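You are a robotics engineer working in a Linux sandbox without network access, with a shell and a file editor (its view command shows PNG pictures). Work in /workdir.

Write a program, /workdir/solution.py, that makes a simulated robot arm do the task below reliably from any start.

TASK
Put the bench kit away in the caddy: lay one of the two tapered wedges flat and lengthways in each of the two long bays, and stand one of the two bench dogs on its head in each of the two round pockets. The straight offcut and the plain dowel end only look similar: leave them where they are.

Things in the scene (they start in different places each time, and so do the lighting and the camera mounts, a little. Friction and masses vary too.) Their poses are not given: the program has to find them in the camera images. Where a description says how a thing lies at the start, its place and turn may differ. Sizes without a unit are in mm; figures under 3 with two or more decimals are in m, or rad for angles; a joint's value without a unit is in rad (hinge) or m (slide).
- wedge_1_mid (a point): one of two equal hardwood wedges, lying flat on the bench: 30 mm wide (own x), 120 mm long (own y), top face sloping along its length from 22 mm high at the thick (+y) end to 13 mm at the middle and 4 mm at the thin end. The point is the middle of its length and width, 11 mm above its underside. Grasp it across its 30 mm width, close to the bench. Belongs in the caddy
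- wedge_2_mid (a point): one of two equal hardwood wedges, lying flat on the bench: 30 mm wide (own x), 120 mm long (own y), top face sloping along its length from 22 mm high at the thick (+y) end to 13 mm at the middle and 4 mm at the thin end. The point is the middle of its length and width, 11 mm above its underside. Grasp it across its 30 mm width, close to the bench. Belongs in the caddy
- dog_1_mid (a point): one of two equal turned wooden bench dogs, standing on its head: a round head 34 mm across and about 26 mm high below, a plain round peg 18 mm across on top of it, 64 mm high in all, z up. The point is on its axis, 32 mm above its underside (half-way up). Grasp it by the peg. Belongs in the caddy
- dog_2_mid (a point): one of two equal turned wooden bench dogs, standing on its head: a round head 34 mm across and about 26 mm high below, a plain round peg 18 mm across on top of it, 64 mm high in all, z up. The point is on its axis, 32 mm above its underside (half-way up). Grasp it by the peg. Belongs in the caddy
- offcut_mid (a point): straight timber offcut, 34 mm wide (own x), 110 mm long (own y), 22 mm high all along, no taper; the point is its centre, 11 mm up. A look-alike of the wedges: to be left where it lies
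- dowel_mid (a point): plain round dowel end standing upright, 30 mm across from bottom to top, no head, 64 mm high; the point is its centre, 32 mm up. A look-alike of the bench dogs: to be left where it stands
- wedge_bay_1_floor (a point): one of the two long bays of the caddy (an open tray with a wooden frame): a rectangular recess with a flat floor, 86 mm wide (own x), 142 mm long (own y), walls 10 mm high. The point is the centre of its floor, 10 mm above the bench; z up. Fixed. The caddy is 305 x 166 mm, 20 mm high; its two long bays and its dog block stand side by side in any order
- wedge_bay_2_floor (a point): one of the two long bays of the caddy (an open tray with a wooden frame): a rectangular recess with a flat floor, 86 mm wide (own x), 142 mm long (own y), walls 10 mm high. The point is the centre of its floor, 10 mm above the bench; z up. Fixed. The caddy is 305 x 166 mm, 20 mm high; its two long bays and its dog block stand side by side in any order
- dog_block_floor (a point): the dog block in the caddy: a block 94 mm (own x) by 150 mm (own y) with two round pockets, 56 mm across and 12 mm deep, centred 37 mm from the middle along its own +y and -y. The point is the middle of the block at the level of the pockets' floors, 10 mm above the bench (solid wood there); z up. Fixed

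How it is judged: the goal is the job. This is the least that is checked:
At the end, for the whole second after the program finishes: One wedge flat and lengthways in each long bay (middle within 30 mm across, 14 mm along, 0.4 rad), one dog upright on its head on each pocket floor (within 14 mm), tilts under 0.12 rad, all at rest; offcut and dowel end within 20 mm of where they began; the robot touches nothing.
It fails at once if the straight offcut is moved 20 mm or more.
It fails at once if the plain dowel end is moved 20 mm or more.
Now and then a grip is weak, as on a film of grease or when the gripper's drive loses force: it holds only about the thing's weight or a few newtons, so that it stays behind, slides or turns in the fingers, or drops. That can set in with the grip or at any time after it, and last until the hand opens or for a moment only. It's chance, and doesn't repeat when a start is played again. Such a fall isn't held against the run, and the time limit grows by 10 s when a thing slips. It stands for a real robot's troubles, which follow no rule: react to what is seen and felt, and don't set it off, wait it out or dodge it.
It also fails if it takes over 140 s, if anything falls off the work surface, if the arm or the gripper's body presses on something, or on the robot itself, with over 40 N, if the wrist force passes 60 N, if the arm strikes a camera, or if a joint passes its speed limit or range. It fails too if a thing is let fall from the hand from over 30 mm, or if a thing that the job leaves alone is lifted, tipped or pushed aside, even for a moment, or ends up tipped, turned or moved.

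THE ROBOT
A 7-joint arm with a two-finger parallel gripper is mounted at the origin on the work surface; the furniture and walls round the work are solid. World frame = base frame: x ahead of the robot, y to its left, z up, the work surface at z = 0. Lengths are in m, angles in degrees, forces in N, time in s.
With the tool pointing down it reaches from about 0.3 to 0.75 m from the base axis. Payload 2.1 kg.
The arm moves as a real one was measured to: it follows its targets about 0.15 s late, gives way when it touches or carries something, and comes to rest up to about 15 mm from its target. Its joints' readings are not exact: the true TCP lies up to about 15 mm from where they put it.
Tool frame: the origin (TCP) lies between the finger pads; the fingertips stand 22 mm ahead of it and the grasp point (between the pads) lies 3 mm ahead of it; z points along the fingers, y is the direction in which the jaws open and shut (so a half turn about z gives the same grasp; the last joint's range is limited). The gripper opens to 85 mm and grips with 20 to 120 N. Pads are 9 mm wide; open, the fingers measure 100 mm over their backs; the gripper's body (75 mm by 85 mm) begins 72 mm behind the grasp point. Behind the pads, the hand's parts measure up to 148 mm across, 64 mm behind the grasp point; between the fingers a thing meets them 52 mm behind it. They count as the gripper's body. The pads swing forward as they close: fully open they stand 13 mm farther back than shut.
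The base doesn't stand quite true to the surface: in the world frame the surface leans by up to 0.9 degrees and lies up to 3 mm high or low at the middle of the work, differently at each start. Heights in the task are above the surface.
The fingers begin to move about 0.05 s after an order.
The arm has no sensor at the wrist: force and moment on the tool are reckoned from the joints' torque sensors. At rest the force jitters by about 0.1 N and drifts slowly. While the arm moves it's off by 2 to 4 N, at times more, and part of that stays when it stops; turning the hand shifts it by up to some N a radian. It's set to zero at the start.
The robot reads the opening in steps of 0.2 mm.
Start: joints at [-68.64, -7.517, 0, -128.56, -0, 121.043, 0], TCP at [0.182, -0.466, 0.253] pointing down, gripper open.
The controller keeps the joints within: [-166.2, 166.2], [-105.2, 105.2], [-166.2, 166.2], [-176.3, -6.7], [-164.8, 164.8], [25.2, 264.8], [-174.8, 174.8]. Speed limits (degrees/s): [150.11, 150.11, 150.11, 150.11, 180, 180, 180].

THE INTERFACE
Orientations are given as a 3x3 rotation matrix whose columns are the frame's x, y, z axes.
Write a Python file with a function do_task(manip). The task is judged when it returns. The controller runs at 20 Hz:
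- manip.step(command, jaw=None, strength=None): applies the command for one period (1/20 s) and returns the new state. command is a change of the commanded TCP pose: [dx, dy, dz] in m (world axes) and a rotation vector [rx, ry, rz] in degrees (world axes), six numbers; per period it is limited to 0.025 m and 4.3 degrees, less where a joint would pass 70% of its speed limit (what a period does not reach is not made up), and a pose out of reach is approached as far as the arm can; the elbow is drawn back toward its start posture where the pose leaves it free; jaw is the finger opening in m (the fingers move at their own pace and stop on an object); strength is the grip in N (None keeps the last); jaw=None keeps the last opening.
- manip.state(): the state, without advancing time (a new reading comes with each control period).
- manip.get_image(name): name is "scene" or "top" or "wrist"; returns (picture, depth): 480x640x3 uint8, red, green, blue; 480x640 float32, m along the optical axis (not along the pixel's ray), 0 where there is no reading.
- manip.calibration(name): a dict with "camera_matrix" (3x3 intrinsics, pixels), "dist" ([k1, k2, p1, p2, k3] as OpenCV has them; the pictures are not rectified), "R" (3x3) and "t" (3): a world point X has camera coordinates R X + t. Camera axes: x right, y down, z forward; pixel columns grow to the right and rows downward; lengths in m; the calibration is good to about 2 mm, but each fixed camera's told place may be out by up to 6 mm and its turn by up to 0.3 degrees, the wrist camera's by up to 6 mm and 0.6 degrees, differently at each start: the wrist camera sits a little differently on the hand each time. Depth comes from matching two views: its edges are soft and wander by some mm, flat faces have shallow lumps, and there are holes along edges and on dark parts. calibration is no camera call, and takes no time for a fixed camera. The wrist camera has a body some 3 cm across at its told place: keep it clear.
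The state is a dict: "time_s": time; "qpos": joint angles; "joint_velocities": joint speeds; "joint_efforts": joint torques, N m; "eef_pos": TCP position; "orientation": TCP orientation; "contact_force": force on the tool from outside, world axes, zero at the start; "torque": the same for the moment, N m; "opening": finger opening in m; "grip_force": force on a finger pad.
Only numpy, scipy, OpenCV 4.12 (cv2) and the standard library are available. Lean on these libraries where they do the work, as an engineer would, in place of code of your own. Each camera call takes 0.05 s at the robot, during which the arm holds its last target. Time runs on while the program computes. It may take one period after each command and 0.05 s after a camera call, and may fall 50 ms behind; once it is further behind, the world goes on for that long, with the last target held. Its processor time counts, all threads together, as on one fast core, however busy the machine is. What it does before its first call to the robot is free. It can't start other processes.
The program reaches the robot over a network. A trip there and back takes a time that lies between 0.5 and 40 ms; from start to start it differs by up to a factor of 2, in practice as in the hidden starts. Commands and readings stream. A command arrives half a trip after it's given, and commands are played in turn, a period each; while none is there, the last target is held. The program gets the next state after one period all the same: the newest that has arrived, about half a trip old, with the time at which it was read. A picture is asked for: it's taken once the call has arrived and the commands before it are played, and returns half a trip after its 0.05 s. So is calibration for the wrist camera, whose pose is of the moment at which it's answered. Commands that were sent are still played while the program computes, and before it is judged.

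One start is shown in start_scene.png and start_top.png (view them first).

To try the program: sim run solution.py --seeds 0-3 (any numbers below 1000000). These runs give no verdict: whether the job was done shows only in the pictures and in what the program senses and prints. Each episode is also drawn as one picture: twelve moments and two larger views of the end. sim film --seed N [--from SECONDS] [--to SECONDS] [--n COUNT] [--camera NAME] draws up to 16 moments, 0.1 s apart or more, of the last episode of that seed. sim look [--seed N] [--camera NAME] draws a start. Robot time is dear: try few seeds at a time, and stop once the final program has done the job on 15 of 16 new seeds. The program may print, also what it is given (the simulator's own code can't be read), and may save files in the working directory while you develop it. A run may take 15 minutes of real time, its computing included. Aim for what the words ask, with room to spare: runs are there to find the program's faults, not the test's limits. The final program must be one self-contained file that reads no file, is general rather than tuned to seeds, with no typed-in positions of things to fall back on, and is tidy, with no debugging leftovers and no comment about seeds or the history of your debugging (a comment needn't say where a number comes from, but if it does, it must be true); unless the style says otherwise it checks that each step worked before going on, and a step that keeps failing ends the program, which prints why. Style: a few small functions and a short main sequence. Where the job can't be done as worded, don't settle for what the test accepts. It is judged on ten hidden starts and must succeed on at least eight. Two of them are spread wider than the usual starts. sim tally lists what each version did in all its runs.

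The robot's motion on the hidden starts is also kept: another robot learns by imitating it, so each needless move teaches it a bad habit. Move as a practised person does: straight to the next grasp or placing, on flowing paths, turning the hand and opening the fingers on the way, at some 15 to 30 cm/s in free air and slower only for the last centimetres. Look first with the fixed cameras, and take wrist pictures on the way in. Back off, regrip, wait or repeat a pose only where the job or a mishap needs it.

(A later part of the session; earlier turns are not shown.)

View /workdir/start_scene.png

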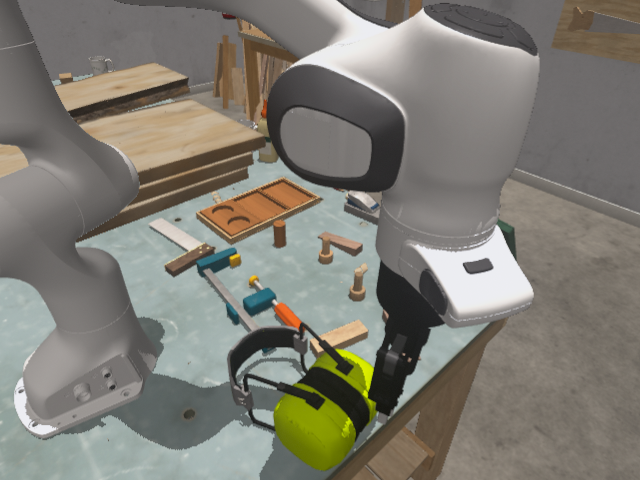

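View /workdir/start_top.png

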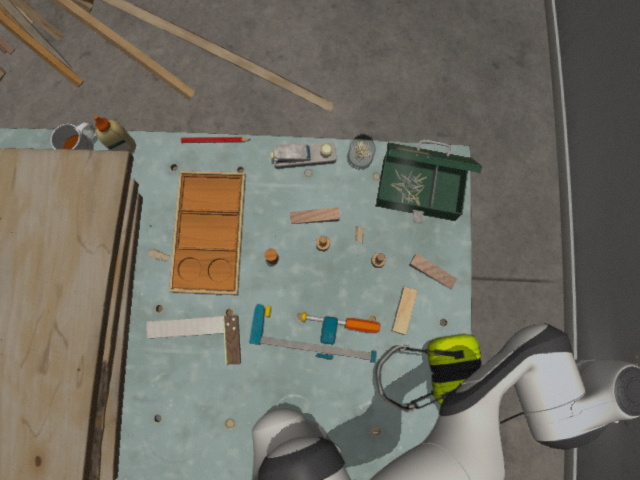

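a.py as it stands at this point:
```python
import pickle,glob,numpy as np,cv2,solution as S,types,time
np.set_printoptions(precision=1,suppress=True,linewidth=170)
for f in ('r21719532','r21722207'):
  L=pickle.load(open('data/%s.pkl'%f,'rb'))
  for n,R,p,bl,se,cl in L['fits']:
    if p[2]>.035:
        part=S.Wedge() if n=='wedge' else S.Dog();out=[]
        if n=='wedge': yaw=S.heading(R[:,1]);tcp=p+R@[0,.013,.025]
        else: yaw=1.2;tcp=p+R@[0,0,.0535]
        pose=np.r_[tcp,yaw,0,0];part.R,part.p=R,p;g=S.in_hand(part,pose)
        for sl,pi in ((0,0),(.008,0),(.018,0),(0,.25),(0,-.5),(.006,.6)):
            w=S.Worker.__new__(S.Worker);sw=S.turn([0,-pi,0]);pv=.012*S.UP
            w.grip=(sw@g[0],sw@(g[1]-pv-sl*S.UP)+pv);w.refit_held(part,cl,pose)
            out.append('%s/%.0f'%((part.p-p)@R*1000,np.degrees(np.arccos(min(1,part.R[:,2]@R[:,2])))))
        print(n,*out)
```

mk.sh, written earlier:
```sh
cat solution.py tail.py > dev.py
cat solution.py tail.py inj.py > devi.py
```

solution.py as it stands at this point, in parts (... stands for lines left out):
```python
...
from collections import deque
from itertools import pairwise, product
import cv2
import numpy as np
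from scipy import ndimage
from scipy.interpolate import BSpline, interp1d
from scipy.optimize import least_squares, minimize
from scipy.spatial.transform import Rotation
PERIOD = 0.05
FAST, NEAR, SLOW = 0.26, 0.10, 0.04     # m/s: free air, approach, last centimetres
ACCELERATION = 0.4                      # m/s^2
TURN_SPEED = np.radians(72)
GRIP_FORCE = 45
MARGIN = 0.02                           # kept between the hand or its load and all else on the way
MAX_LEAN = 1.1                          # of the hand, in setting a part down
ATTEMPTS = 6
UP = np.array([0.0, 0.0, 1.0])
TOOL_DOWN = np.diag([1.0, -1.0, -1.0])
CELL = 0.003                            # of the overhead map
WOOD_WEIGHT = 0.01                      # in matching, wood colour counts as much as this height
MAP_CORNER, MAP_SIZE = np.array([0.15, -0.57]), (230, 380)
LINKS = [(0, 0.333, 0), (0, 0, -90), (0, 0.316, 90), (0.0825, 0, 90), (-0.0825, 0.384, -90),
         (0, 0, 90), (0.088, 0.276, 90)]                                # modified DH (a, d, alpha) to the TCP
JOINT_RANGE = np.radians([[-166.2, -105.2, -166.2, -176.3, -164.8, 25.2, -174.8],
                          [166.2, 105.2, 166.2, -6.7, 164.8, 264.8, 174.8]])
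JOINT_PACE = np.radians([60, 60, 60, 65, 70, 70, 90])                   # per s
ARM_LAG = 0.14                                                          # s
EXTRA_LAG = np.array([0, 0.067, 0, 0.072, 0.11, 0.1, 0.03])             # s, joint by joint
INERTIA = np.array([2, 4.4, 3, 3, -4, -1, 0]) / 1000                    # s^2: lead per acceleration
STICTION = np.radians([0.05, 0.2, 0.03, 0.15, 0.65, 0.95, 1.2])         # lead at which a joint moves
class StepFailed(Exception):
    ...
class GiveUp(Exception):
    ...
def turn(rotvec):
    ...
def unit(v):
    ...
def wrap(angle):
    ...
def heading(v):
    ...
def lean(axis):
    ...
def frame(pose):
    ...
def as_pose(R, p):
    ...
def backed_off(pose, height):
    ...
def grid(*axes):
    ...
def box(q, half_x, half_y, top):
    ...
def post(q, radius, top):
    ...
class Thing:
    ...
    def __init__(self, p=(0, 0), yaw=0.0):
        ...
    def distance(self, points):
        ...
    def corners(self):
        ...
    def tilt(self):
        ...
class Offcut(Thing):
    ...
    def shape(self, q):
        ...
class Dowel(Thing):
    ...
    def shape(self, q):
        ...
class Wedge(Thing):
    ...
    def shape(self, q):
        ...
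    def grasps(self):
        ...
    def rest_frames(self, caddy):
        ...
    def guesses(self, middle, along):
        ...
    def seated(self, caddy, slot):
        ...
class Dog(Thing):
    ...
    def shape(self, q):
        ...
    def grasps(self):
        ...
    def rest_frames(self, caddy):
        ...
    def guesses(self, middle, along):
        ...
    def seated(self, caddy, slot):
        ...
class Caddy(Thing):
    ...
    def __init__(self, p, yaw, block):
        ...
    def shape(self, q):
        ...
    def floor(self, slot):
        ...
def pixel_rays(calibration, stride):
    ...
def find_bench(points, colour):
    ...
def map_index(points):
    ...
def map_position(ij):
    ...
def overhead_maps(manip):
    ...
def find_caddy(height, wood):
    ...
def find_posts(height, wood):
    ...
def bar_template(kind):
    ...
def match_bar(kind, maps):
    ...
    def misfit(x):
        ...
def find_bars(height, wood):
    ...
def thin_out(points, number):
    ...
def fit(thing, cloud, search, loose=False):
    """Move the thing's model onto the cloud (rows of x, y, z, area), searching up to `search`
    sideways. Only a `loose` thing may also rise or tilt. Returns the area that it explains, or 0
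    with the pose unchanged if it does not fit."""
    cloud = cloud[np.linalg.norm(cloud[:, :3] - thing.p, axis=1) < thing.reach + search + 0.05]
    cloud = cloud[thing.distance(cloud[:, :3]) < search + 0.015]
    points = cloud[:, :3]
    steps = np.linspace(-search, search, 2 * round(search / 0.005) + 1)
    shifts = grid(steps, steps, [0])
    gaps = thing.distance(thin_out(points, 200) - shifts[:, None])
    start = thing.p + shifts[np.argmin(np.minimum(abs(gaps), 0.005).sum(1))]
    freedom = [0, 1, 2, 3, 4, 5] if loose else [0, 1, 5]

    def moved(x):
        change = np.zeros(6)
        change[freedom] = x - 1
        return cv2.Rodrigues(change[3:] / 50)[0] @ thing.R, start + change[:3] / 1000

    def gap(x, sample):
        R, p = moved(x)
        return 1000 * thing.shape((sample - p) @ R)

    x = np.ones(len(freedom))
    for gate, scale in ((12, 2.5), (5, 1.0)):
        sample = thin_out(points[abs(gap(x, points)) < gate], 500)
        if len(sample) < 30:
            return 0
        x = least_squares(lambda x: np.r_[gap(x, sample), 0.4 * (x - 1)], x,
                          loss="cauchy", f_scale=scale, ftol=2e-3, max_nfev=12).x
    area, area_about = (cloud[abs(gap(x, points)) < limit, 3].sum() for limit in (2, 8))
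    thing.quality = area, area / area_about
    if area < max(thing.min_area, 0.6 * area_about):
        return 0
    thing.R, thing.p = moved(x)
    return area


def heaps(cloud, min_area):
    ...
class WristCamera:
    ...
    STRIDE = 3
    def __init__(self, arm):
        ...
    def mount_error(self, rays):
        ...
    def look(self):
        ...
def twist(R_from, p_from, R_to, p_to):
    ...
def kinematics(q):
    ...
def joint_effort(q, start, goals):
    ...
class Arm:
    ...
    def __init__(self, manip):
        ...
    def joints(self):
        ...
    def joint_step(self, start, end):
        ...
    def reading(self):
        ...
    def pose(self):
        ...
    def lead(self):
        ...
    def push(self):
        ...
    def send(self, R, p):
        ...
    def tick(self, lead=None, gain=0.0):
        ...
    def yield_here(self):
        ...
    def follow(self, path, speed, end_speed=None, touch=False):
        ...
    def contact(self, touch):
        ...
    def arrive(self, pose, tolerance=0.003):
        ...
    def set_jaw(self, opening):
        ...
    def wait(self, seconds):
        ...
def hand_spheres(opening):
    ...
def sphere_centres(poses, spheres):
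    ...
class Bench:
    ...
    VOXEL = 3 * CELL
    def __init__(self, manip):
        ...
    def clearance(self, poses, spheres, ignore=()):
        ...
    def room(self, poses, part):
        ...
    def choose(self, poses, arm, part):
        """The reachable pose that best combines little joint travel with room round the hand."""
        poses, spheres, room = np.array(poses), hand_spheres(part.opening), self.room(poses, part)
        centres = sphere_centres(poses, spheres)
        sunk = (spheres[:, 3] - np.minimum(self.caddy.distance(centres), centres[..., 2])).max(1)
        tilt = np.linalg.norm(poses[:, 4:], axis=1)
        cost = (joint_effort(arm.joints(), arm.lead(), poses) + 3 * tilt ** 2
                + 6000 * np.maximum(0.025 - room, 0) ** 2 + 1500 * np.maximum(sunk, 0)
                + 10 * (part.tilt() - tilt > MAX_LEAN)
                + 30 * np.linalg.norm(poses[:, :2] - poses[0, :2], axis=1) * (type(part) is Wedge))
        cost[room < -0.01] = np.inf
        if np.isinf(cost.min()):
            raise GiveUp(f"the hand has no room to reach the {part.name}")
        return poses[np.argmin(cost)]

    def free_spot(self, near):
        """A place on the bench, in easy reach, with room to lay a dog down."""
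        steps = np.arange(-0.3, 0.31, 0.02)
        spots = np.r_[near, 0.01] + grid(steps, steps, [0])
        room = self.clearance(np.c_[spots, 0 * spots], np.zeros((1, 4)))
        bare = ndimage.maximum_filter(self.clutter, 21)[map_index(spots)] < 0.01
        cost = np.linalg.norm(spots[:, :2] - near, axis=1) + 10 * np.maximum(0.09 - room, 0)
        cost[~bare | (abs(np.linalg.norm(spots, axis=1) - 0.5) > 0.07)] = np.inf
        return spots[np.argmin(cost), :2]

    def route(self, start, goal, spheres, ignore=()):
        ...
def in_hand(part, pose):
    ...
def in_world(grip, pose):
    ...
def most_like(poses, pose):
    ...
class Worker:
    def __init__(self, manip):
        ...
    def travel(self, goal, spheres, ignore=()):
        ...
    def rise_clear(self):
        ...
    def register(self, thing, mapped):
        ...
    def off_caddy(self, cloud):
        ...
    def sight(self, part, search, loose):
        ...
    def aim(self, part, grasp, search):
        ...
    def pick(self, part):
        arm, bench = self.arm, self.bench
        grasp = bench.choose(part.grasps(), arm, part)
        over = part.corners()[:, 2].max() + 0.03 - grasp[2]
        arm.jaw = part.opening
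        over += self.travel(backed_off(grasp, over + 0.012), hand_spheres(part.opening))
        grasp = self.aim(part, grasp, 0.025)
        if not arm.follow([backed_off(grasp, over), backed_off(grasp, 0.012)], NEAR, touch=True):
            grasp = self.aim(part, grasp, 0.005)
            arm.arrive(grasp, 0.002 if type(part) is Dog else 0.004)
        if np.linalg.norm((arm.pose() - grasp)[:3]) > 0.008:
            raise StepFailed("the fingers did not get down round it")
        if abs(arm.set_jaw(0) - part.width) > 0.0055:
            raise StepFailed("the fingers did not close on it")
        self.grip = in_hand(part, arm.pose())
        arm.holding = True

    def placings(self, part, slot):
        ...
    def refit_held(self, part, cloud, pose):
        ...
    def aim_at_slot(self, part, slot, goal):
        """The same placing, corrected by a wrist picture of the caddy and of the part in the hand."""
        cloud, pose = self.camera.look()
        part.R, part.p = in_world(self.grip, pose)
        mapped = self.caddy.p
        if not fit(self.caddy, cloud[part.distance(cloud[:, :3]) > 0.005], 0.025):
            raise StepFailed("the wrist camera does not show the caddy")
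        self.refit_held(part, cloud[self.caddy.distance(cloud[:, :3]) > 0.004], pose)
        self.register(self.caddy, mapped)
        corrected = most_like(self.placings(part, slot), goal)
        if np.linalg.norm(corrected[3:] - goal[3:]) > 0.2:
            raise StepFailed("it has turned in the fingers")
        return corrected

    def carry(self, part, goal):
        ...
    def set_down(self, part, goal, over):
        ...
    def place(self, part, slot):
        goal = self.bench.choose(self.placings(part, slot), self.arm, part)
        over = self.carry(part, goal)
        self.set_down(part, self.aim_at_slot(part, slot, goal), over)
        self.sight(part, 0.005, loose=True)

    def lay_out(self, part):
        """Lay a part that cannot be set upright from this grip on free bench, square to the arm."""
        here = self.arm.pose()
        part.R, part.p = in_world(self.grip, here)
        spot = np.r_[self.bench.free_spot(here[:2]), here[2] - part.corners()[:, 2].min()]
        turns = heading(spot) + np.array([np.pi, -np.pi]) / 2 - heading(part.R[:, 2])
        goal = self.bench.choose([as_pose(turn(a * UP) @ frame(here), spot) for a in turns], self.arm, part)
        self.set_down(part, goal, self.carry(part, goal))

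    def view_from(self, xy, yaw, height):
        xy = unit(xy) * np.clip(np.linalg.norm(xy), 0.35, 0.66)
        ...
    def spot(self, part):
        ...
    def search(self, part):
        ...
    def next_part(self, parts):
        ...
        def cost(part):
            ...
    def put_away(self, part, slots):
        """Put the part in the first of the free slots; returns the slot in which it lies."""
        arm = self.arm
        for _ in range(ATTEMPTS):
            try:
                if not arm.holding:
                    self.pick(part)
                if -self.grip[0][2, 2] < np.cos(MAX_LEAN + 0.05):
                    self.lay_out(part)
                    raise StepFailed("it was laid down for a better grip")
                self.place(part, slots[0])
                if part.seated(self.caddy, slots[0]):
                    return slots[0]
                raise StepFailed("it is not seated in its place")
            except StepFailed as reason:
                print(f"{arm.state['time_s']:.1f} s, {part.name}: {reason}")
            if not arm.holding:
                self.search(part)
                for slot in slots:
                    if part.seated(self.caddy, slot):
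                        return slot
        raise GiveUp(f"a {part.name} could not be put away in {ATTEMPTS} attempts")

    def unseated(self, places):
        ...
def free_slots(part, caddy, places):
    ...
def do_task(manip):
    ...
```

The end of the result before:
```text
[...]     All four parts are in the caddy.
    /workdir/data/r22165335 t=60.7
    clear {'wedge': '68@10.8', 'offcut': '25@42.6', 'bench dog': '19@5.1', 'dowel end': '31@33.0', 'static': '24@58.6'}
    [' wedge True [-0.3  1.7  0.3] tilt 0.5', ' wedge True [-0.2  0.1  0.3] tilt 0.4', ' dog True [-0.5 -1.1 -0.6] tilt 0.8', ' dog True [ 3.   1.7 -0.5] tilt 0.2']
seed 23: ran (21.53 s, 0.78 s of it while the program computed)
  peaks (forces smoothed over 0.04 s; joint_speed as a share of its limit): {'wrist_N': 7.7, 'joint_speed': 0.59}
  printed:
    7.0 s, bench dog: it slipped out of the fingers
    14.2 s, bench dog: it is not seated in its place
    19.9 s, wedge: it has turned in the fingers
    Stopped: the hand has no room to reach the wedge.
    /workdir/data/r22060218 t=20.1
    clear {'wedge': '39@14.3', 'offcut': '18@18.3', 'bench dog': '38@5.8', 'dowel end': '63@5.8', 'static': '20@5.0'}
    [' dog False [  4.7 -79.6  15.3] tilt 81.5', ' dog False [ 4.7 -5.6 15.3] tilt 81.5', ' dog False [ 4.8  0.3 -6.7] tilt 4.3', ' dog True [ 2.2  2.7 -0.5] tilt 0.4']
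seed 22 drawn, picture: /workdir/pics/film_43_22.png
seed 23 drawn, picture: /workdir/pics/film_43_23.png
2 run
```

```bash
cd /workdir; cat > ed.py <<'E'
s=open('solution.py').read()
def rep(a,b):
    global s
    assert s.count(a)==1,a
    s=s.replace(a,b)
def between(a,b,new):
    global s
    i=s.index(a);j=s.index(b,i);s=s[:i]+new+s[j:]
rep('''    area, area_about = (cloud[abs(gap(x, points)) < limit, 3].sum() for limit in (2, 8))
''','''    off, underneath = abs(gap(x, points)), gap(x, points + 0.004 * UP) < -2.5
    area, area_about = cloud[(off < 2) & ~underneath, 3].sum(), cloud[off < 8, 3].sum()
''')
rep('''room round the hand."""
        poses, spheres''','''room round the hand,
        or None."""
        poses, spheres''')
between("        cost[room <","    def free_spot",'''        cost[(room < -0.01) | (sunk > 0.012) | (tilt > MAX_LEAN + 0.05)] = np.inf
        return poses[np.argmin(cost)] if np.isfinite(cost.min()) else None

''')
rep('''        over = part.corners()''','''        if grasp is None:
            raise GiveUp(f"the hand has no room to reach a {part.name}")
        over = part.corners()''')
rep('''self.arm, part)
        over = self.carry(part, goal)
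''','''self.arm, part)
        if goal is None:
            self.lay_out(part)
            raise StepFailed("it was laid down for a better grip")
        over = self.carry(part, goal)
''')
rep('''        self.set_down(part, goal, self.carry(part, goal))''','''        if goal is None:
            raise GiveUp(f"there is no room to lay the {part.name} down")
        self.set_down(part, goal, self.carry(part, goal))''')
rep('''                if -self.grip[0][2, 2] < np.cos(MAX_LEAN + 0.05):
                    self.lay_out(part)
                    raise StepFailed("it was laid down for a better grip")
''','')
rep('''            raise StepFailed("it has turned''','''            self.arm.wait(0.3)
            raise StepFailed("it has turned''')
open('solution.py','w').write(s)
E
python3 ed.py; python3 a.py | grep wedge
sh mk.sh; cat >> devi.py <<'E'
KIND=lambda o:True
N=3;GAP=11
TRIG=lambda w,a:a.pose()[2]>.07 and w.caddy.distance(a.pose()[:3]*[1,1,0])<.02 and np.linalg.norm(a.leads[-1][:2]-a.leads[0][:2])>.03
E
sim run devi.py --seeds 23,25,26,27
```

```text
wedge [-0.2  3.1  0.7]/1 [-0.3  1.4  0.5]/0 [-1.3  3.   0.7]/0 [-0.2  0.6  0.4]/0 [-1.4  3.   0.7]/0 [-1.4  3.1  0.7]/0
wedge [-1.9 -0.2  0.2]/0 [-1.6  1.7  0.4]/0 [-1.6  1.7  0.4]/0 [-1.7 -1.6 -0.1]/0 [-1.8  1.8  0.5]/0 [-1.8  1.7  0.5]/0
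wedge [1.1 1.7 0.2]/1 [1.1 1.7 0.2]/1 [ 1.1 -0.2 -0.1]/0 [1.9 2.  0.2]/0 [1.1 1.8 0.2]/1 [ 1.  -1.4 -0.3]/0
wedge [-0.5 -1.6  0. ]/0 [-0.4 -1.6  0. ]/0 [-0.5 -1.6  0. ]/0 [-0.5 -1.7  0. ]/0 [-0.4 -1.6  0. ]/0 [-0.4 -1.6  0. ]/0
seed 23: ran (48.68 s, 1.07 s of it while the program computed)
  peaks (forces smoothed over 0.04 s; joint_speed as a share of its limit): {'wrist_N': 10.64, 'joint_speed': 0.67}
  printed:
    7.2 s, bench dog: it slipped out of the fingers
    19.6 s, wedge: it slipped out of the fingers
    31.2 s, bench dog: it slipped out of the fingers
    All four parts are in the caddy.
    /workdir/data/r22333090 t=47.2
    clear {'wedge': '34@29.6', 'offcut': '13@17.8', 'bench dog': '38@5.9', 'dowel end': '63@5.9', 'static': '20@5.0'}
    [' dog True [ 5.4 -0.1 -0.4] tilt 0.9', ' wedge True [-0.6 -0.2  0.3] tilt 0.2', ' dog True [ 5.6  2.9 -0.2] tilt 0.4', ' wedge True [-1.1 -2.3  0.3] tilt 0.4']
seed 25: ran (23.4 s, 0.82 s of it while the program computed)
  peaks (forces smoothed over 0.04 s; joint_speed as a share of its limit): {'wrist_N': 9.83, 'joint_speed': 0.43}
  printed:
    6.7 s, bench dog: it slipped out of the fingers
    19.1 s, wedge: it slipped out of the fingers
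    Stopped: a wedge lies on its side or end, and cannot be gripped across its width.
    /workdir/data/r22279831 t=22.0
    clear {'wedge': '25@5.0', 'offcut': '27@5.3', 'bench dog': '121@4.9', 'dowel end': '71@4.8', 'static': '16@17.6'}
    [' dog False [-15.2   2.   15.9] tilt 83.1', ' dog True [ 2.1  3.1 -1. ] tilt 0.1', ' wedge False [  41.  -127.3    5.2] tilt 91.6', ' wedge False [ 137.  -127.3    5.2] tilt 91.6']
seed 26: ran (45.26 s, 1.04 s of it while the program computed)
  peaks (forces smoothed over 0.04 s; joint_speed as a share of its limit): {'wrist_N': 7.09, 'joint_speed': 0.4}
  printed:
    7.2 s, bench dog: it slipped out of the fingers
    23.8 s, wedge: it slipped out of the fingers
    36.3 s, wedge: it slipped out of the fingers
    All four parts are in the caddy.
    /workdir/data/r22337373 t=43.8
    clear {'wedge': '68@5.2', 'offcut': '19@34.3', 'bench dog': '28@6.8', 'dowel end': '15@21.0', 'static': '18@33.9'}
    [' dog True [-0.9  1.4 -0.5] tilt 0.9', ' dog True [-0.   1.5 -0.6] tilt 0.9', ' wedge True [-0.9 -1.6  0.3] tilt 0.5', ' wedge True [-1.   1.9  0.2] tilt 0.2']
seed 27: ran (36.74 s, 0.88 s of it while the program computed)
  peaks (forces smoothed over 0.04 s; joint_speed as a share of its limit): {'wrist_N': 7.74, 'joint_speed': 0.31}
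  printed:
    6.8 s, wedge: it slipped out of the fingers
    22.3 s, wedge: it slipped out of the fingers
    All four parts are in the caddy.
    /workdir/data/r22301874 t=35.3
    clear {'wedge': '43@14.9', 'offcut': '68@2.6', 'bench dog': '28@20.5', 'dowel end': '19@3.5', 'static': '38@30.5'}
    [' wedge True [-0.6  0.4  0.5] tilt 0.0', ' dog True [-1.3 -1.4 -0.4] tilt 0.1', ' wedge True [-0.5 -0.5  0.2] tilt 0.3', ' dog True [-2.5 -1.3 -0.3] tilt 0.9']
seed 23 drawn, picture: /workdir/pics/film_47_23.png
seed 25 drawn, picture: /workdir/pics/film_47_25.png
seed 26 drawn, picture: /workdir/pics/film_47_26.png
seed 27 drawn, picture: /workdir/pics/film_47_27.png
4 run
```

```bash
cd /workdir; sed -i '/thing.quality/d' solution.py; python3 -c "
import cv2;cv2.imwrite('v.png',cv2.imread('pics/film_47_25.png')[675:])"; wc -l solution.py; awk 'length>115{print FILENAME": "FNR}' solution.py; sed -n '/^# -* moving/,$p' solution.py
```

View /workdir/v.png

```text
1007 solution.py
solution.py: 156
# ---------------------------------------------------------------- moving

def twist(R_from, p_from, R_to, p_to):
    spin = Rotation.from_matrix(R_to @ np.swapaxes(R_from, -1, -2)).as_rotvec()
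    return np.concatenate([p_to - p_from, spin], -1)


def kinematics(q):
    """The tool's rotation, position and Jacobian for each row of joint angles."""
    R, p, axes, origins = np.eye(3), np.zeros((len(q), 3)), [], []
    for (a, d, alpha), angle in zip(LINKS, q.T):
        p = p + a * R[..., 0]
        R = R @ turn([np.radians(alpha), 0, 0]) @ turn(np.outer(angle, UP))
        p = p + d * R[..., 2]
        axes.append(R[..., 2])
        origins.append(p)
    return R, p, np.concatenate([np.cross(axes, p - origins), axes], -1).transpose(1, 2, 0)


def joint_effort(q, start, goals):
    """Cost of going from start to each goal: joint travel, and nearness to the joints' limits."""
    q = np.tile(q, (len(goals), 1))
    travel, margin = 0, np.inf
    for share in np.r_[np.linspace(0.15, 1, 6), 1]:
        poses = start + share * (goals - start)
        R, p, J = kinematics(q)
        error = twist(R, p, frame(poses), poses[:, :3])
        step = (np.linalg.pinv(J, 0.02) @ error[..., None])[..., 0]
        q, travel = q + step, travel + abs(step)
        margin = np.minimum(margin, np.minimum(q - JOINT_RANGE[0], JOINT_RANGE[1] - q))
    cost = travel.sum(1) * 0.7 + 0.2 * q[:, 6] ** 2 + 12 * np.maximum(0.35 - margin, 0).sum(1)
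    reached = (np.linalg.norm(error[:, :3], axis=1) < 0.03) & (margin.min(1) > 0.03) & (q[:, 3] < -0.6)
    return np.where(reached, cost, np.inf)


class Arm:
    """Leads the arm along paths. A moving average smooths the lead point, so that one move flows
    into the next. The joints' lag, inertia and stiction are fed forward; an integrator does the rest."""

    def __init__(self, manip):
        self.manip = manip
        self.state = manip.state()
        self.sent = self.state["orientation"], self.state["eef_pos"]
        self.leads = deque([self.reading()] * 6, maxlen=6)
        self.wanted = deque([(self.state["time_s"], self.reading())], maxlen=8)
        self.J = kinematics(self.joints()[None])[2][0]
        self.bias = np.zeros(6)
        self.last_step = np.zeros(7)
        self.sense = np.zeros(7)        # which way each joint last had to turn, -1 to 1
        self.level = np.zeros(6)        # the joints' reading less the pose above the bench
        self.jaw = None
        self.holding = False
        self.usual_force = np.zeros(3)

    def joints(self):
        return np.radians(self.state["qpos"])

    def joint_step(self, start, end):
        return np.linalg.pinv(self.J, 0.02) @ twist(frame(start), start[:3], frame(end), end[:3])

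    def reading(self):
        return as_pose(self.state["orientation"], self.state["eef_pos"])

    def pose(self):
        return self.reading() - self.level

    def lead(self):
        return self.leads[-1] - self.level

    def push(self):
        return self.state["contact_force"] - self.usual_force

    def send(self, R, p):
        """One period towards the pose, within the controller's limits so that nothing is cut off."""
        step = twist(*self.sent, R, p)
        joint_share = abs(np.linalg.pinv(self.J, 0.02) @ step / JOINT_PACE).max() / (1.35 * PERIOD)
        step /= max(1, np.linalg.norm(step[:3]) / 0.022, np.linalg.norm(step[3:]) / np.radians(4.2), joint_share)
        self.sent = turn(step[3:]) @ self.sent[0], self.sent[1] + step[:3]
        self.state = self.manip.step([*step[:3], *np.degrees(step[3:])], jaw=self.jaw, strength=GRIP_FORCE)
        self.J = kinematics(self.joints()[None])[2][0]
        self.usual_force += 0.06 * self.push()

    def tick(self, lead=None, gain=0.0):
        self.leads.append(self.leads[-1] if lead is None else lead + self.level)
        wanted = np.mean(self.leads, axis=0)
        step = self.joint_step(self.wanted[-1][1], wanted)
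        self.sense = np.clip(self.sense + np.clip(step / np.radians(0.25), -0.6, 0.6), -1, 1)
        speed_up, self.last_step = step - self.last_step, step
        ahead = STICTION * self.sense + EXTRA_LAG * step / PERIOD + INERTIA * speed_up / PERIOD ** 2
        extra = self.J @ ahead + self.bias
        self.send(turn(extra[3:]) @ frame(wanted), wanted[:3] + extra[:3])
        self.wanted.append((self.state["time_s"], wanted))
        times, poses = zip(*self.wanted)
        due = np.array([np.interp(self.state["time_s"] - ARM_LAG, times, axis) for axis in np.transpose(poses)])
        error = twist(self.state["orientation"], self.state["eef_pos"], frame(due), due[:3])
        limit = np.repeat([0.05, 0.2], 3)
        self.bias = np.clip(self.bias + gain * error, -limit, limit)
        if self.holding and self.state["opening"] < 0.005:
            self.holding = False
            raise StepFailed("it slipped out of the fingers")

    def yield_here(self):
        self.leads.extend([self.reading()] * len(self.leads))
        self.wanted.extend([(self.state["time_s"], self.reading())] * len(self.wanted))

    def follow(self, path, speed, end_speed=None, touch=False):
        """Lead along the poses. With `touch`, stop and return True on meeting something below."""
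        corners = np.vstack([self.lead(), path])
        path = np.vstack([*(np.linspace(a, b, 4, endpoint=False) for a, b in pairwise(corners)), corners[-1]])
        steps = np.diff(path, axis=0)
        length = np.linalg.norm(steps[:, :3], axis=1)
        gone = length.cumsum() - length / 2
        start_speed = max(np.linalg.norm((self.leads[-1] - self.leads[-2])[:3]) / PERIOD, SLOW)
        pace = np.sqrt(np.minimum(start_speed ** 2 + 2 * ACCELERATION * gone,
                                  (end_speed or speed) ** 2 + 2 * ACCELERATION * (length.sum() - gone)))
        pace = np.minimum(pace, speed)
        spans = np.maximum(length / pace, np.linalg.norm(steps[:, 3:], axis=1) / TURN_SPEED)
        times = np.r_[0, np.cumsum(spans + 1e-6)]
        at = interp1d(times, path, axis=0, bounds_error=False, fill_value=(path[0], path[-1]))
        t = 0.0
        while t < times[-1]:
            t += PERIOD / max(1, abs(self.joint_step(at(t), at(t + PERIOD)) / JOINT_PACE).max() / PERIOD)
            self.tick(at(t), 0.15 if touch else 0.07)
            if self.contact(touch):
                return True
        return False

    def contact(self, touch):
        if touch and self.push()[2] > 6:
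            self.yield_here()
            return True
        if np.linalg.norm(self.push()) > 18:
            self.yield_here()
            raise StepFailed("the hand met something on its way")
        return False

    def arrive(self, pose, tolerance=0.003):
        """The last centimetres down: ends on contact, or at the pose (`tolerance` along tool x)."""
        if self.follow([pose], SLOW, touch=True):
            return
        for _ in range(16):
            if (abs((self.pose() - pose)[:3] @ frame(pose)) < [tolerance, 0.0035, 0.0025]).all():
                return
            self.tick(gain=0.2)
            if self.contact(touch=True):
                return

    def set_jaw(self, opening):
        """Move the fingers until they have stopped on something or are nearly there."""
        self.jaw = opening
        seen = [self.state["opening"]]
        while len(seen) < 30 and abs(seen[-1] - opening) > 0.012:
            self.tick()
            seen.append(self.state["opening"])
            if len(seen) > 4 and abs(seen[-1] - seen[-3]) < 0.0005:
                break
        return seen[-1]

    def wait(self, seconds):
        for _ in range(round(seconds / PERIOD)):
            self.tick()


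def hand_spheres(opening):
    """Rows of x, y, z, radius in the tool frame, covering fingers, body, camera and wrist."""
    y = 500 * opening
    finger = np.array([[0, y + 4, 15, 6], [0, y + 6, 0, 8], [0, y + 7, -20, 10], [0, y + 10, -45, 14],
                       [0, y + 22, -57, 14], [0, 55, -85, 17]])
    body = [[0, 0, -105, 45], [0, 0, -145, 42], [-83, 4, -150, 27], [0, 0, -205, 48],
            [65, 35, -190, 22], [35, 65, -190, 22], [0, 0, -285, 70]]
    return np.vstack([finger, finger * [1, -1, 1, 1], body]) / 1000


def sphere_centres(poses, spheres):
    return spheres[:, :3] @ frame(poses).transpose(0, 2, 1) + poses[:, None, :3]


class Bench:
    """What is where, and which poses and paths keep clear of it."""
    VOXEL = 3 * CELL

    def __init__(self, manip):
        (height, wood, top), self.plane = overhead_maps(manip)
        self.caddy = find_caddy(height, wood)
        self.things = find_bars(height, wood) + find_posts(height, wood)
        cells = np.dstack([map_position(np.moveaxis(np.indices(MAP_SIZE), 0, -1)), np.full(MAP_SIZE, 0.002)])
        for thing in self.things + [self.caddy]:
            top[thing.distance(cells) < 0.012] = 0
        top = ndimage.grey_opening(top, 2)
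        self.clutter = ndimage.maximum_filter(top, 15)
        tall = ndimage.maximum_filter(np.where(top > 0.025, top, -1), 3)[1::3, 1::3]
        free = np.arange(36) * self.VOXEL > tall[..., None]
        self.space = ndimage.distance_transform_edt(free) * self.VOXEL - self.VOXEL / 2

    def clearance(self, poses, spheres, ignore=()):
        """For each pose, the least gap between the spheres and anything but the bench top."""
        centres = sphere_centres(poses, spheres)
        voxels = (centres - [*map_position([1, 1]), 0]) / self.VOXEL
        gaps = [ndimage.map_coordinates(self.space, np.moveaxis(voxels, -1, 0), order=1, mode="nearest")]
        gaps += [thing.distance(centres) for thing in self.things + [self.caddy] if thing not in ignore]
        return (np.min(gaps, axis=0) - spheres[:, 3]).min(1)

    def room(self, poses, part):
        """For each pose, the gap round the open hand there and on the way down to it."""
        spheres = hand_spheres(part.opening)
        return np.min([self.clearance(backed_off(np.array(poses), height), spheres, (part, self.caddy))
                       for height in (0, 0.025, 0.05)], axis=0)

    def choose(self, poses, arm, part):
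        """The reachable pose that best combines little joint travel with room round the hand,
        or None."""
        poses, spheres, room = np.array(poses), hand_spheres(part.opening), self.room(poses, part)
        centres = sphere_centres(poses, spheres)
        sunk = (spheres[:, 3] - np.minimum(self.caddy.distance(centres), centres[..., 2])).max(1)
        tilt = np.linalg.norm(poses[:, 4:], axis=1)
        cost = (joint_effort(arm.joints(), arm.lead(), poses) + 3 * tilt ** 2
                + 6000 * np.maximum(0.025 - room, 0) ** 2 + 1500 * np.maximum(sunk, 0)
                + 10 * (part.tilt() - tilt > MAX_LEAN)
                + 30 * np.linalg.norm(poses[:, :2] - poses[0, :2], axis=1) * (type(part) is Wedge))
        cost[(room < -0.01) | (sunk > 0.012) | (tilt > MAX_LEAN + 0.05)] = np.inf
        return poses[np.argmin(cost)] if np.isfinite(cost.min()) else None

    def free_spot(self, near):
        """A place on the bench, in easy reach, with room to lay a dog down."""
        steps = np.arange(-0.3, 0.31, 0.02)
        spots = np.r_[near, 0.01] + grid(steps, steps, [0])
        room = self.clearance(np.c_[spots, 0 * spots], np.zeros((1, 4)))
        bare = ndimage.maximum_filter(self.clutter, 21)[map_index(spots)] < 0.01
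        cost = np.linalg.norm(spots[:, :2] - near, axis=1) + 10 * np.maximum(0.09 - room, 0)
        cost[~bare | (abs(np.linalg.norm(spots, axis=1) - 0.5) > 0.07)] = np.inf
        return spots[np.argmin(cost), :2]

    def route(self, start, goal, spheres, ignore=()):
        """The shortest of a family of arcs from start to goal that keeps clear."""
        across = np.cross(UP, goal[:3] - start[:3])
        span = np.linalg.norm(across)
        basis = BSpline(np.r_[0, 0, np.linspace(0, 1, 5), 1, 1], np.eye(6), 2)(np.linspace(0, 1, 33))
        ends = self.clearance(np.array([start, goal]), spheres, ignore)
        options = grid(min(start[2], goal[2]) + np.arange(0.01, 0.24, 0.015), [0, 0.2, -0.2])
        best = -np.inf, None
        for height, bow in sorted(options, key=lambda o: o[0] + 0.4 * span * abs(o[1])):
            knots = start + np.outer([0, 0, 0.25, 0.75, 1, 1], goal - start)
            knots[1:5, 2] = np.maximum(knots[1:5, 2], height)
            knots[3:5, 2] = np.maximum(knots[3:5, 2], min(goal[2] + 0.015, 0.16))
            knots[2:4, :3] += bow * across
            path = basis @ knots
            from_ends = np.linalg.norm(path[:, None, :3] - path[[0, -1], :3], axis=2)
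            needed = np.minimum((ends - 0.003 + 0.3 * from_ends).min(1), MARGIN)
            spare = (self.clearance(path, spheres, ignore) - needed).min()
            if spare >= 0:
                return path
            best = max(best, (spare, path), key=lambda entry: entry[0])
        if best[0] < -MARGIN / 2:
            raise GiveUp("there is no clear way for the hand")
        return best[1]


# ---------------------------------------------------------------- the job

def in_hand(part, pose):
    return frame(pose).T @ part.R, frame(pose).T @ (part.p - pose[:3])


def in_world(grip, pose):
    return frame(pose) @ grip[0], frame(pose) @ grip[1] + pose[:3]


def most_like(poses, pose):
    return min(poses, key=lambda other: np.linalg.norm((other - pose) * [2, 2, 2, 1, 1, 1]))


class Worker:
    def __init__(self, manip):
        self.bench = Bench(manip)
        self.caddy = self.bench.caddy
        self.arm = Arm(manip)
        self.arm.level[2] = self.bench.plane @ [*self.bench.things[0].p[:2], 1]
        self.camera = WristCamera(self.arm)
        self.grip = None                # the held part's (R, p) in the tool frame
        self.rise = 0.0                 # how far the next move must go straight up
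        self.caddy_disturbed = False

    def travel(self, goal, spheres, ignore=()):
        """Straight up off whatever is between the fingers, then on a clear arc to the goal, or
        to just above it if it is a tight spot. Returns how far above."""
        heights = np.arange(0, 0.06, 0.005)
        room = self.bench.clearance(goal + np.outer(heights, np.r_[UP, 0, 0, 0]), spheres, ignore)
        above = heights[np.argmax(np.minimum(room, 0.018))]
        start, self.rise = backed_off(self.arm.lead(), self.rise), 0.0
        self.arm.follow(self.bench.route(start, backed_off(goal, above), spheres, ignore), FAST, 1.2 * NEAR)
        return above

    def rise_clear(self):
        here, self.rise = self.arm.lead(), 0.0
        self.arm.follow([backed_off(here, max(0.11 - here[2], 0.0))], FAST, SLOW)
        self.arm.wait(0.25)

    def register(self, thing, mapped):
        """A thing was seen beside its mapped place: put that down to the joints' readings."""
        shift = (thing.p - mapped) * [1, 1, 0]
        self.arm.level[:3] += shift
        thing.p = thing.p - shift

    def off_caddy(self, cloud):
        fit(self.caddy, cloud, 0.015)
        return cloud[self.caddy.distance(cloud[:, :3]) > 0.0025]

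    def sight(self, part, search, loose):
        """Refit a part that lies where it is expected, to within `search`."""
        cloud, _ = self.camera.look()
        if self.caddy.distance(part.p) < 0.04:
            cloud = self.off_caddy(cloud)
        if not fit(part, cloud, search, loose):
            raise StepFailed("it is not where it was expected")

    def aim(self, part, grasp, search):
        """The same grasp, corrected by a wrist picture."""
        mapped = part.p
        self.sight(part, search, loose=part.tilt() > 0.08)
        self.register(part, mapped)
        corrected = most_like(part.grasps(), grasp)
        if np.linalg.norm(corrected[3:] - grasp[3:]) > 0.35:
            raise StepFailed("it does not lie as expected")
        return corrected

    def pick(self, part):
        arm, bench = self.arm, self.bench
        grasp = bench.choose(part.grasps(), arm, part)
        if grasp is None:
            raise GiveUp(f"the hand has no room to reach a {part.name}")
        over = part.corners()[:, 2].max() + 0.03 - grasp[2]
        arm.jaw = part.opening
        over += self.travel(backed_off(grasp, over + 0.012), hand_spheres(part.opening))
        grasp = self.aim(part, grasp, 0.025)
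        if not arm.follow([backed_off(grasp, over), backed_off(grasp, 0.012)], NEAR, touch=True):
            grasp = self.aim(part, grasp, 0.005)
            arm.arrive(grasp, 0.002 if type(part) is Dog else 0.004)
        if np.linalg.norm((arm.pose() - grasp)[:3]) > 0.008:
            raise StepFailed("the fingers did not get down round it")
        if abs(arm.set_jaw(0) - part.width) > 0.0055:
            raise StepFailed("the fingers did not close on it")
        self.grip = in_hand(part, arm.pose())
        arm.holding = True

    def placings(self, part, slot):
        """Hand poses that set the held part down in the slot."""
        frames = [R @ self.grip[0].T for R in part.rest_frames(self.caddy)]
        return [as_pose(R, self.caddy.floor(slot) - R @ self.grip[1]) for R in frames]

    def refit_held(self, part, cloud, pose):
        """Measure the part in the fingers; if it does not show well, try it slid and turned."""
        R, p = self.grip
        best = 0
        for slide, pitch in product((0, 0.012, 0.024), (0, 0.35, -0.35, 0.7, -0.7)):
            pivot, swing = 0.012 * UP, turn([0, pitch, 0])
            part.R, part.p = in_world((swing @ R, swing @ (p - pivot) + pivot + slide * UP), pose)
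            area = fit(part, cloud, 0, loose=True)
            if area > best:
                best, self.grip = area, in_hand(part, pose)
            if slide == pitch == 0 and area > 1.9 * part.min_area:
                break
        part.R, part.p = in_world(self.grip, pose)

    def aim_at_slot(self, part, slot, goal):
        """The same placing, corrected by a wrist picture of the caddy and of the part in the hand."""
        cloud, pose = self.camera.look()
        part.R, part.p = in_world(self.grip, pose)
        mapped = self.caddy.p
        if not fit(self.caddy, cloud[part.distance(cloud[:, :3]) > 0.005], 0.025):
            raise StepFailed("the wrist camera does not show the caddy")
        self.refit_held(part, cloud[self.caddy.distance(cloud[:, :3]) > 0.004], pose)
        self.register(self.caddy, mapped)
        corrected = most_like(self.placings(part, slot), goal)
        if np.linalg.norm(corrected[3:] - goal[3:]) > 0.2:
            self.arm.wait(0.3)
            raise StepFailed("it has turned in the fingers")
        return corrected

    def carry(self, part, goal):
        """Take the held part to some way over the goal; returns how far over."""
        load = np.c_[part.outline @ self.grip[0].T + self.grip[1], np.zeros(len(part.outline))]
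        self.rise = part.lift
        return 0.038 + self.travel(backed_off(goal, 0.038), np.vstack([hand_spheres(part.width), load]), [part])

    def set_down(self, part, goal, over):
        arm = self.arm
        if not arm.follow([backed_off(goal, over - 0.014), backed_off(goal, 0.012)], NEAR, touch=True):
            arm.arrive(goal)
        if np.hypot(*(arm.pose() - goal)[:2]) > 0.012:
            raise StepFailed("the hand did not get to its place")
        part.R, part.p = in_world(self.grip, arm.pose())
        arm.holding = False
        arm.set_jaw(part.opening)
        self.rise = part.lift + 0.005

    def place(self, part, slot):
        goal = self.bench.choose(self.placings(part, slot), self.arm, part)
        if goal is None:
            self.lay_out(part)
            raise StepFailed("it was laid down for a better grip")
        over = self.carry(part, goal)
        self.set_down(part, self.aim_at_slot(part, slot, goal), over)
        self.sight(part, 0.005, loose=True)

    def lay_out(self, part):
        """Lay a part that cannot be set upright from this grip on free bench, square to the arm."""
        here = self.arm.pose()
        part.R, part.p = in_world(self.grip, here)
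        spot = np.r_[self.bench.free_spot(here[:2]), here[2] - part.corners()[:, 2].min()]
        turns = heading(spot) + np.array([np.pi, -np.pi]) / 2 - heading(part.R[:, 2])
        goal = self.bench.choose([as_pose(turn(a * UP) @ frame(here), spot) for a in turns], self.arm, part)
        if goal is None:
            raise GiveUp(f"there is no room to lay the {part.name} down")
        self.set_down(part, goal, self.carry(part, goal))

    def view_from(self, xy, yaw, height):
        xy = unit(xy) * np.clip(np.linalg.norm(xy), 0.35, 0.66)
        view = np.array([*xy, height, heading(xy) + np.clip(yaw - heading(xy), -2.5, 2.5), 0, 0])
        self.travel(view, hand_spheres(0.05))
        self.arm.wait(0.2)

    def spot(self, part):
        """Look for the part, in any pose, among the wood that nothing else accounts for."""
        cloud = self.off_caddy(self.camera.look()[0])
        for other in self.bench.things:
            if other is not part:
                gap = 0.005 if fit(other, cloud, 0.015) else 0.015
                cloud = cloud[other.distance(cloud[:, :3]) > gap]
        stray = cloud[cloud[:, 2] > self.bench.clutter[map_index(cloud)] + 0.002]
        best = 1.8 * part.min_area, None, None
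        for heap in heaps(stray, part.min_area / 2)[:3]:
            middle = heap[:, :3].mean(0)
            along = np.linalg.eigh(np.cov(heap[:, :2].T))[1][:, 1]
            for R, p in part.guesses(middle, np.r_[along, 0]):
                trial = type(part)()
                trial.R, trial.p = R, p
                area = fit(trial, cloud, 0.01, loose=True)
                if area > max(best[0], 0.6 * heap[:, 3].sum()) and trial.corners()[:, 2].min() > -0.004:
                    best = area, trial.R, trial.p
        if best[1] is not None:
            _, part.R, part.p = best
        return best[1] is not None

    def search(self, part):
        """Find a part that was lost, first from where the hand is, and wait until it lies still."""
        arm = self.arm
        arm.set_jaw(max(part.opening, arm.state["opening"]))
        self.rise_clear()
        here = arm.lead()
        self.caddy_disturbed |= self.caddy.distance(here[:3] * [1, 1, 0]) < 0.1
        views = [here[:2] + shift for shift in ([0, 0], [0.15, 0], [0, -0.25], [-0.15, 0], [0, 0.25])]
        last = None
        for _ in range(30):
            if self.spot(part):
                if last is not None and np.linalg.norm(part.p - last) < 0.003:
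                    return
                last = part.p
                arm.wait(0.15)
            elif views:
                self.view_from(views.pop(0), here[3], 0.25)
            else:
                break
        raise GiveUp(f"a {part.name} was lost and cannot be found at rest")

    def next_part(self, parts):
        """The nearest; but one that is hemmed in waits, as its neighbour may be about to go."""
        def cost(part):
            room = self.bench.room(part.grasps(), part).max()
            return np.linalg.norm(part.p - self.arm.lead()[:3]) + 100 * max(0.012 - room, 0)
        return min(parts, key=cost)

    def put_away(self, part, slots):
        """Put the part in the first of the free slots; returns the slot in which it lies."""
        arm = self.arm
        for _ in range(ATTEMPTS):
            try:
                if not arm.holding:
                    self.pick(part)
                self.place(part, slots[0])
                if part.seated(self.caddy, slots[0]):
                    return slots[0]
                raise StepFailed("it is not seated in its place")
            except StepFailed as reason:
                print(f"{arm.state['time_s']:.1f} s, {part.name}: {reason}")
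            if not arm.holding:
                self.search(part)
                for slot in slots:
                    if part.seated(self.caddy, slot):
                        return slot
        raise GiveUp(f"a {part.name} could not be put away in {ATTEMPTS} attempts")

    def unseated(self, places):
        """After a mishap at the caddy, look it over; returns the parts that are out of place."""
        if not self.caddy_disturbed:
            return []
        self.caddy_disturbed = False
        yaw = self.arm.lead()[3]
        yaw += wrap(2 * (heading(self.caddy.R[:, 1]) - yaw)) / 2
        self.view_from(self.caddy.p[:2] + 0.03 * np.array([np.cos(yaw), np.sin(yaw)]), yaw, 0.18)
        cloud = self.off_caddy(self.camera.look()[0])
        return [part for part, slot in places.items()
                if not (fit(part, cloud, 0.01, loose=True) and part.seated(self.caddy, slot))]


def free_slots(part, caddy, places):
    """For a wedge the nearer bay first; for a dog the farther pocket, so that the next need not pass it."""
    taken = [slot for other, slot in places.items() if other is not part]
    return sorted((slot for slot in caddy.slots[type(part)] if slot not in taken),
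                  key=lambda slot: np.linalg.norm(caddy.floor(slot) - part.p), reverse=type(part) is Dog)


def do_task(manip):
    try:
        worker = Worker(manip)
        places = {}
        parts = [thing for thing in worker.bench.things if type(thing) in (Wedge, Dog)]
        while parts:
            part = worker.next_part(parts)
            places[part] = worker.put_away(part, free_slots(part, worker.caddy, places))
            parts.remove(part)
            parts = parts or worker.unseated(places)
        worker.rise_clear()
        print("All four parts are in the caddy.")
    except (GiveUp, StepFailed) as reason:
        print(f"Stopped: {reason}.")
```

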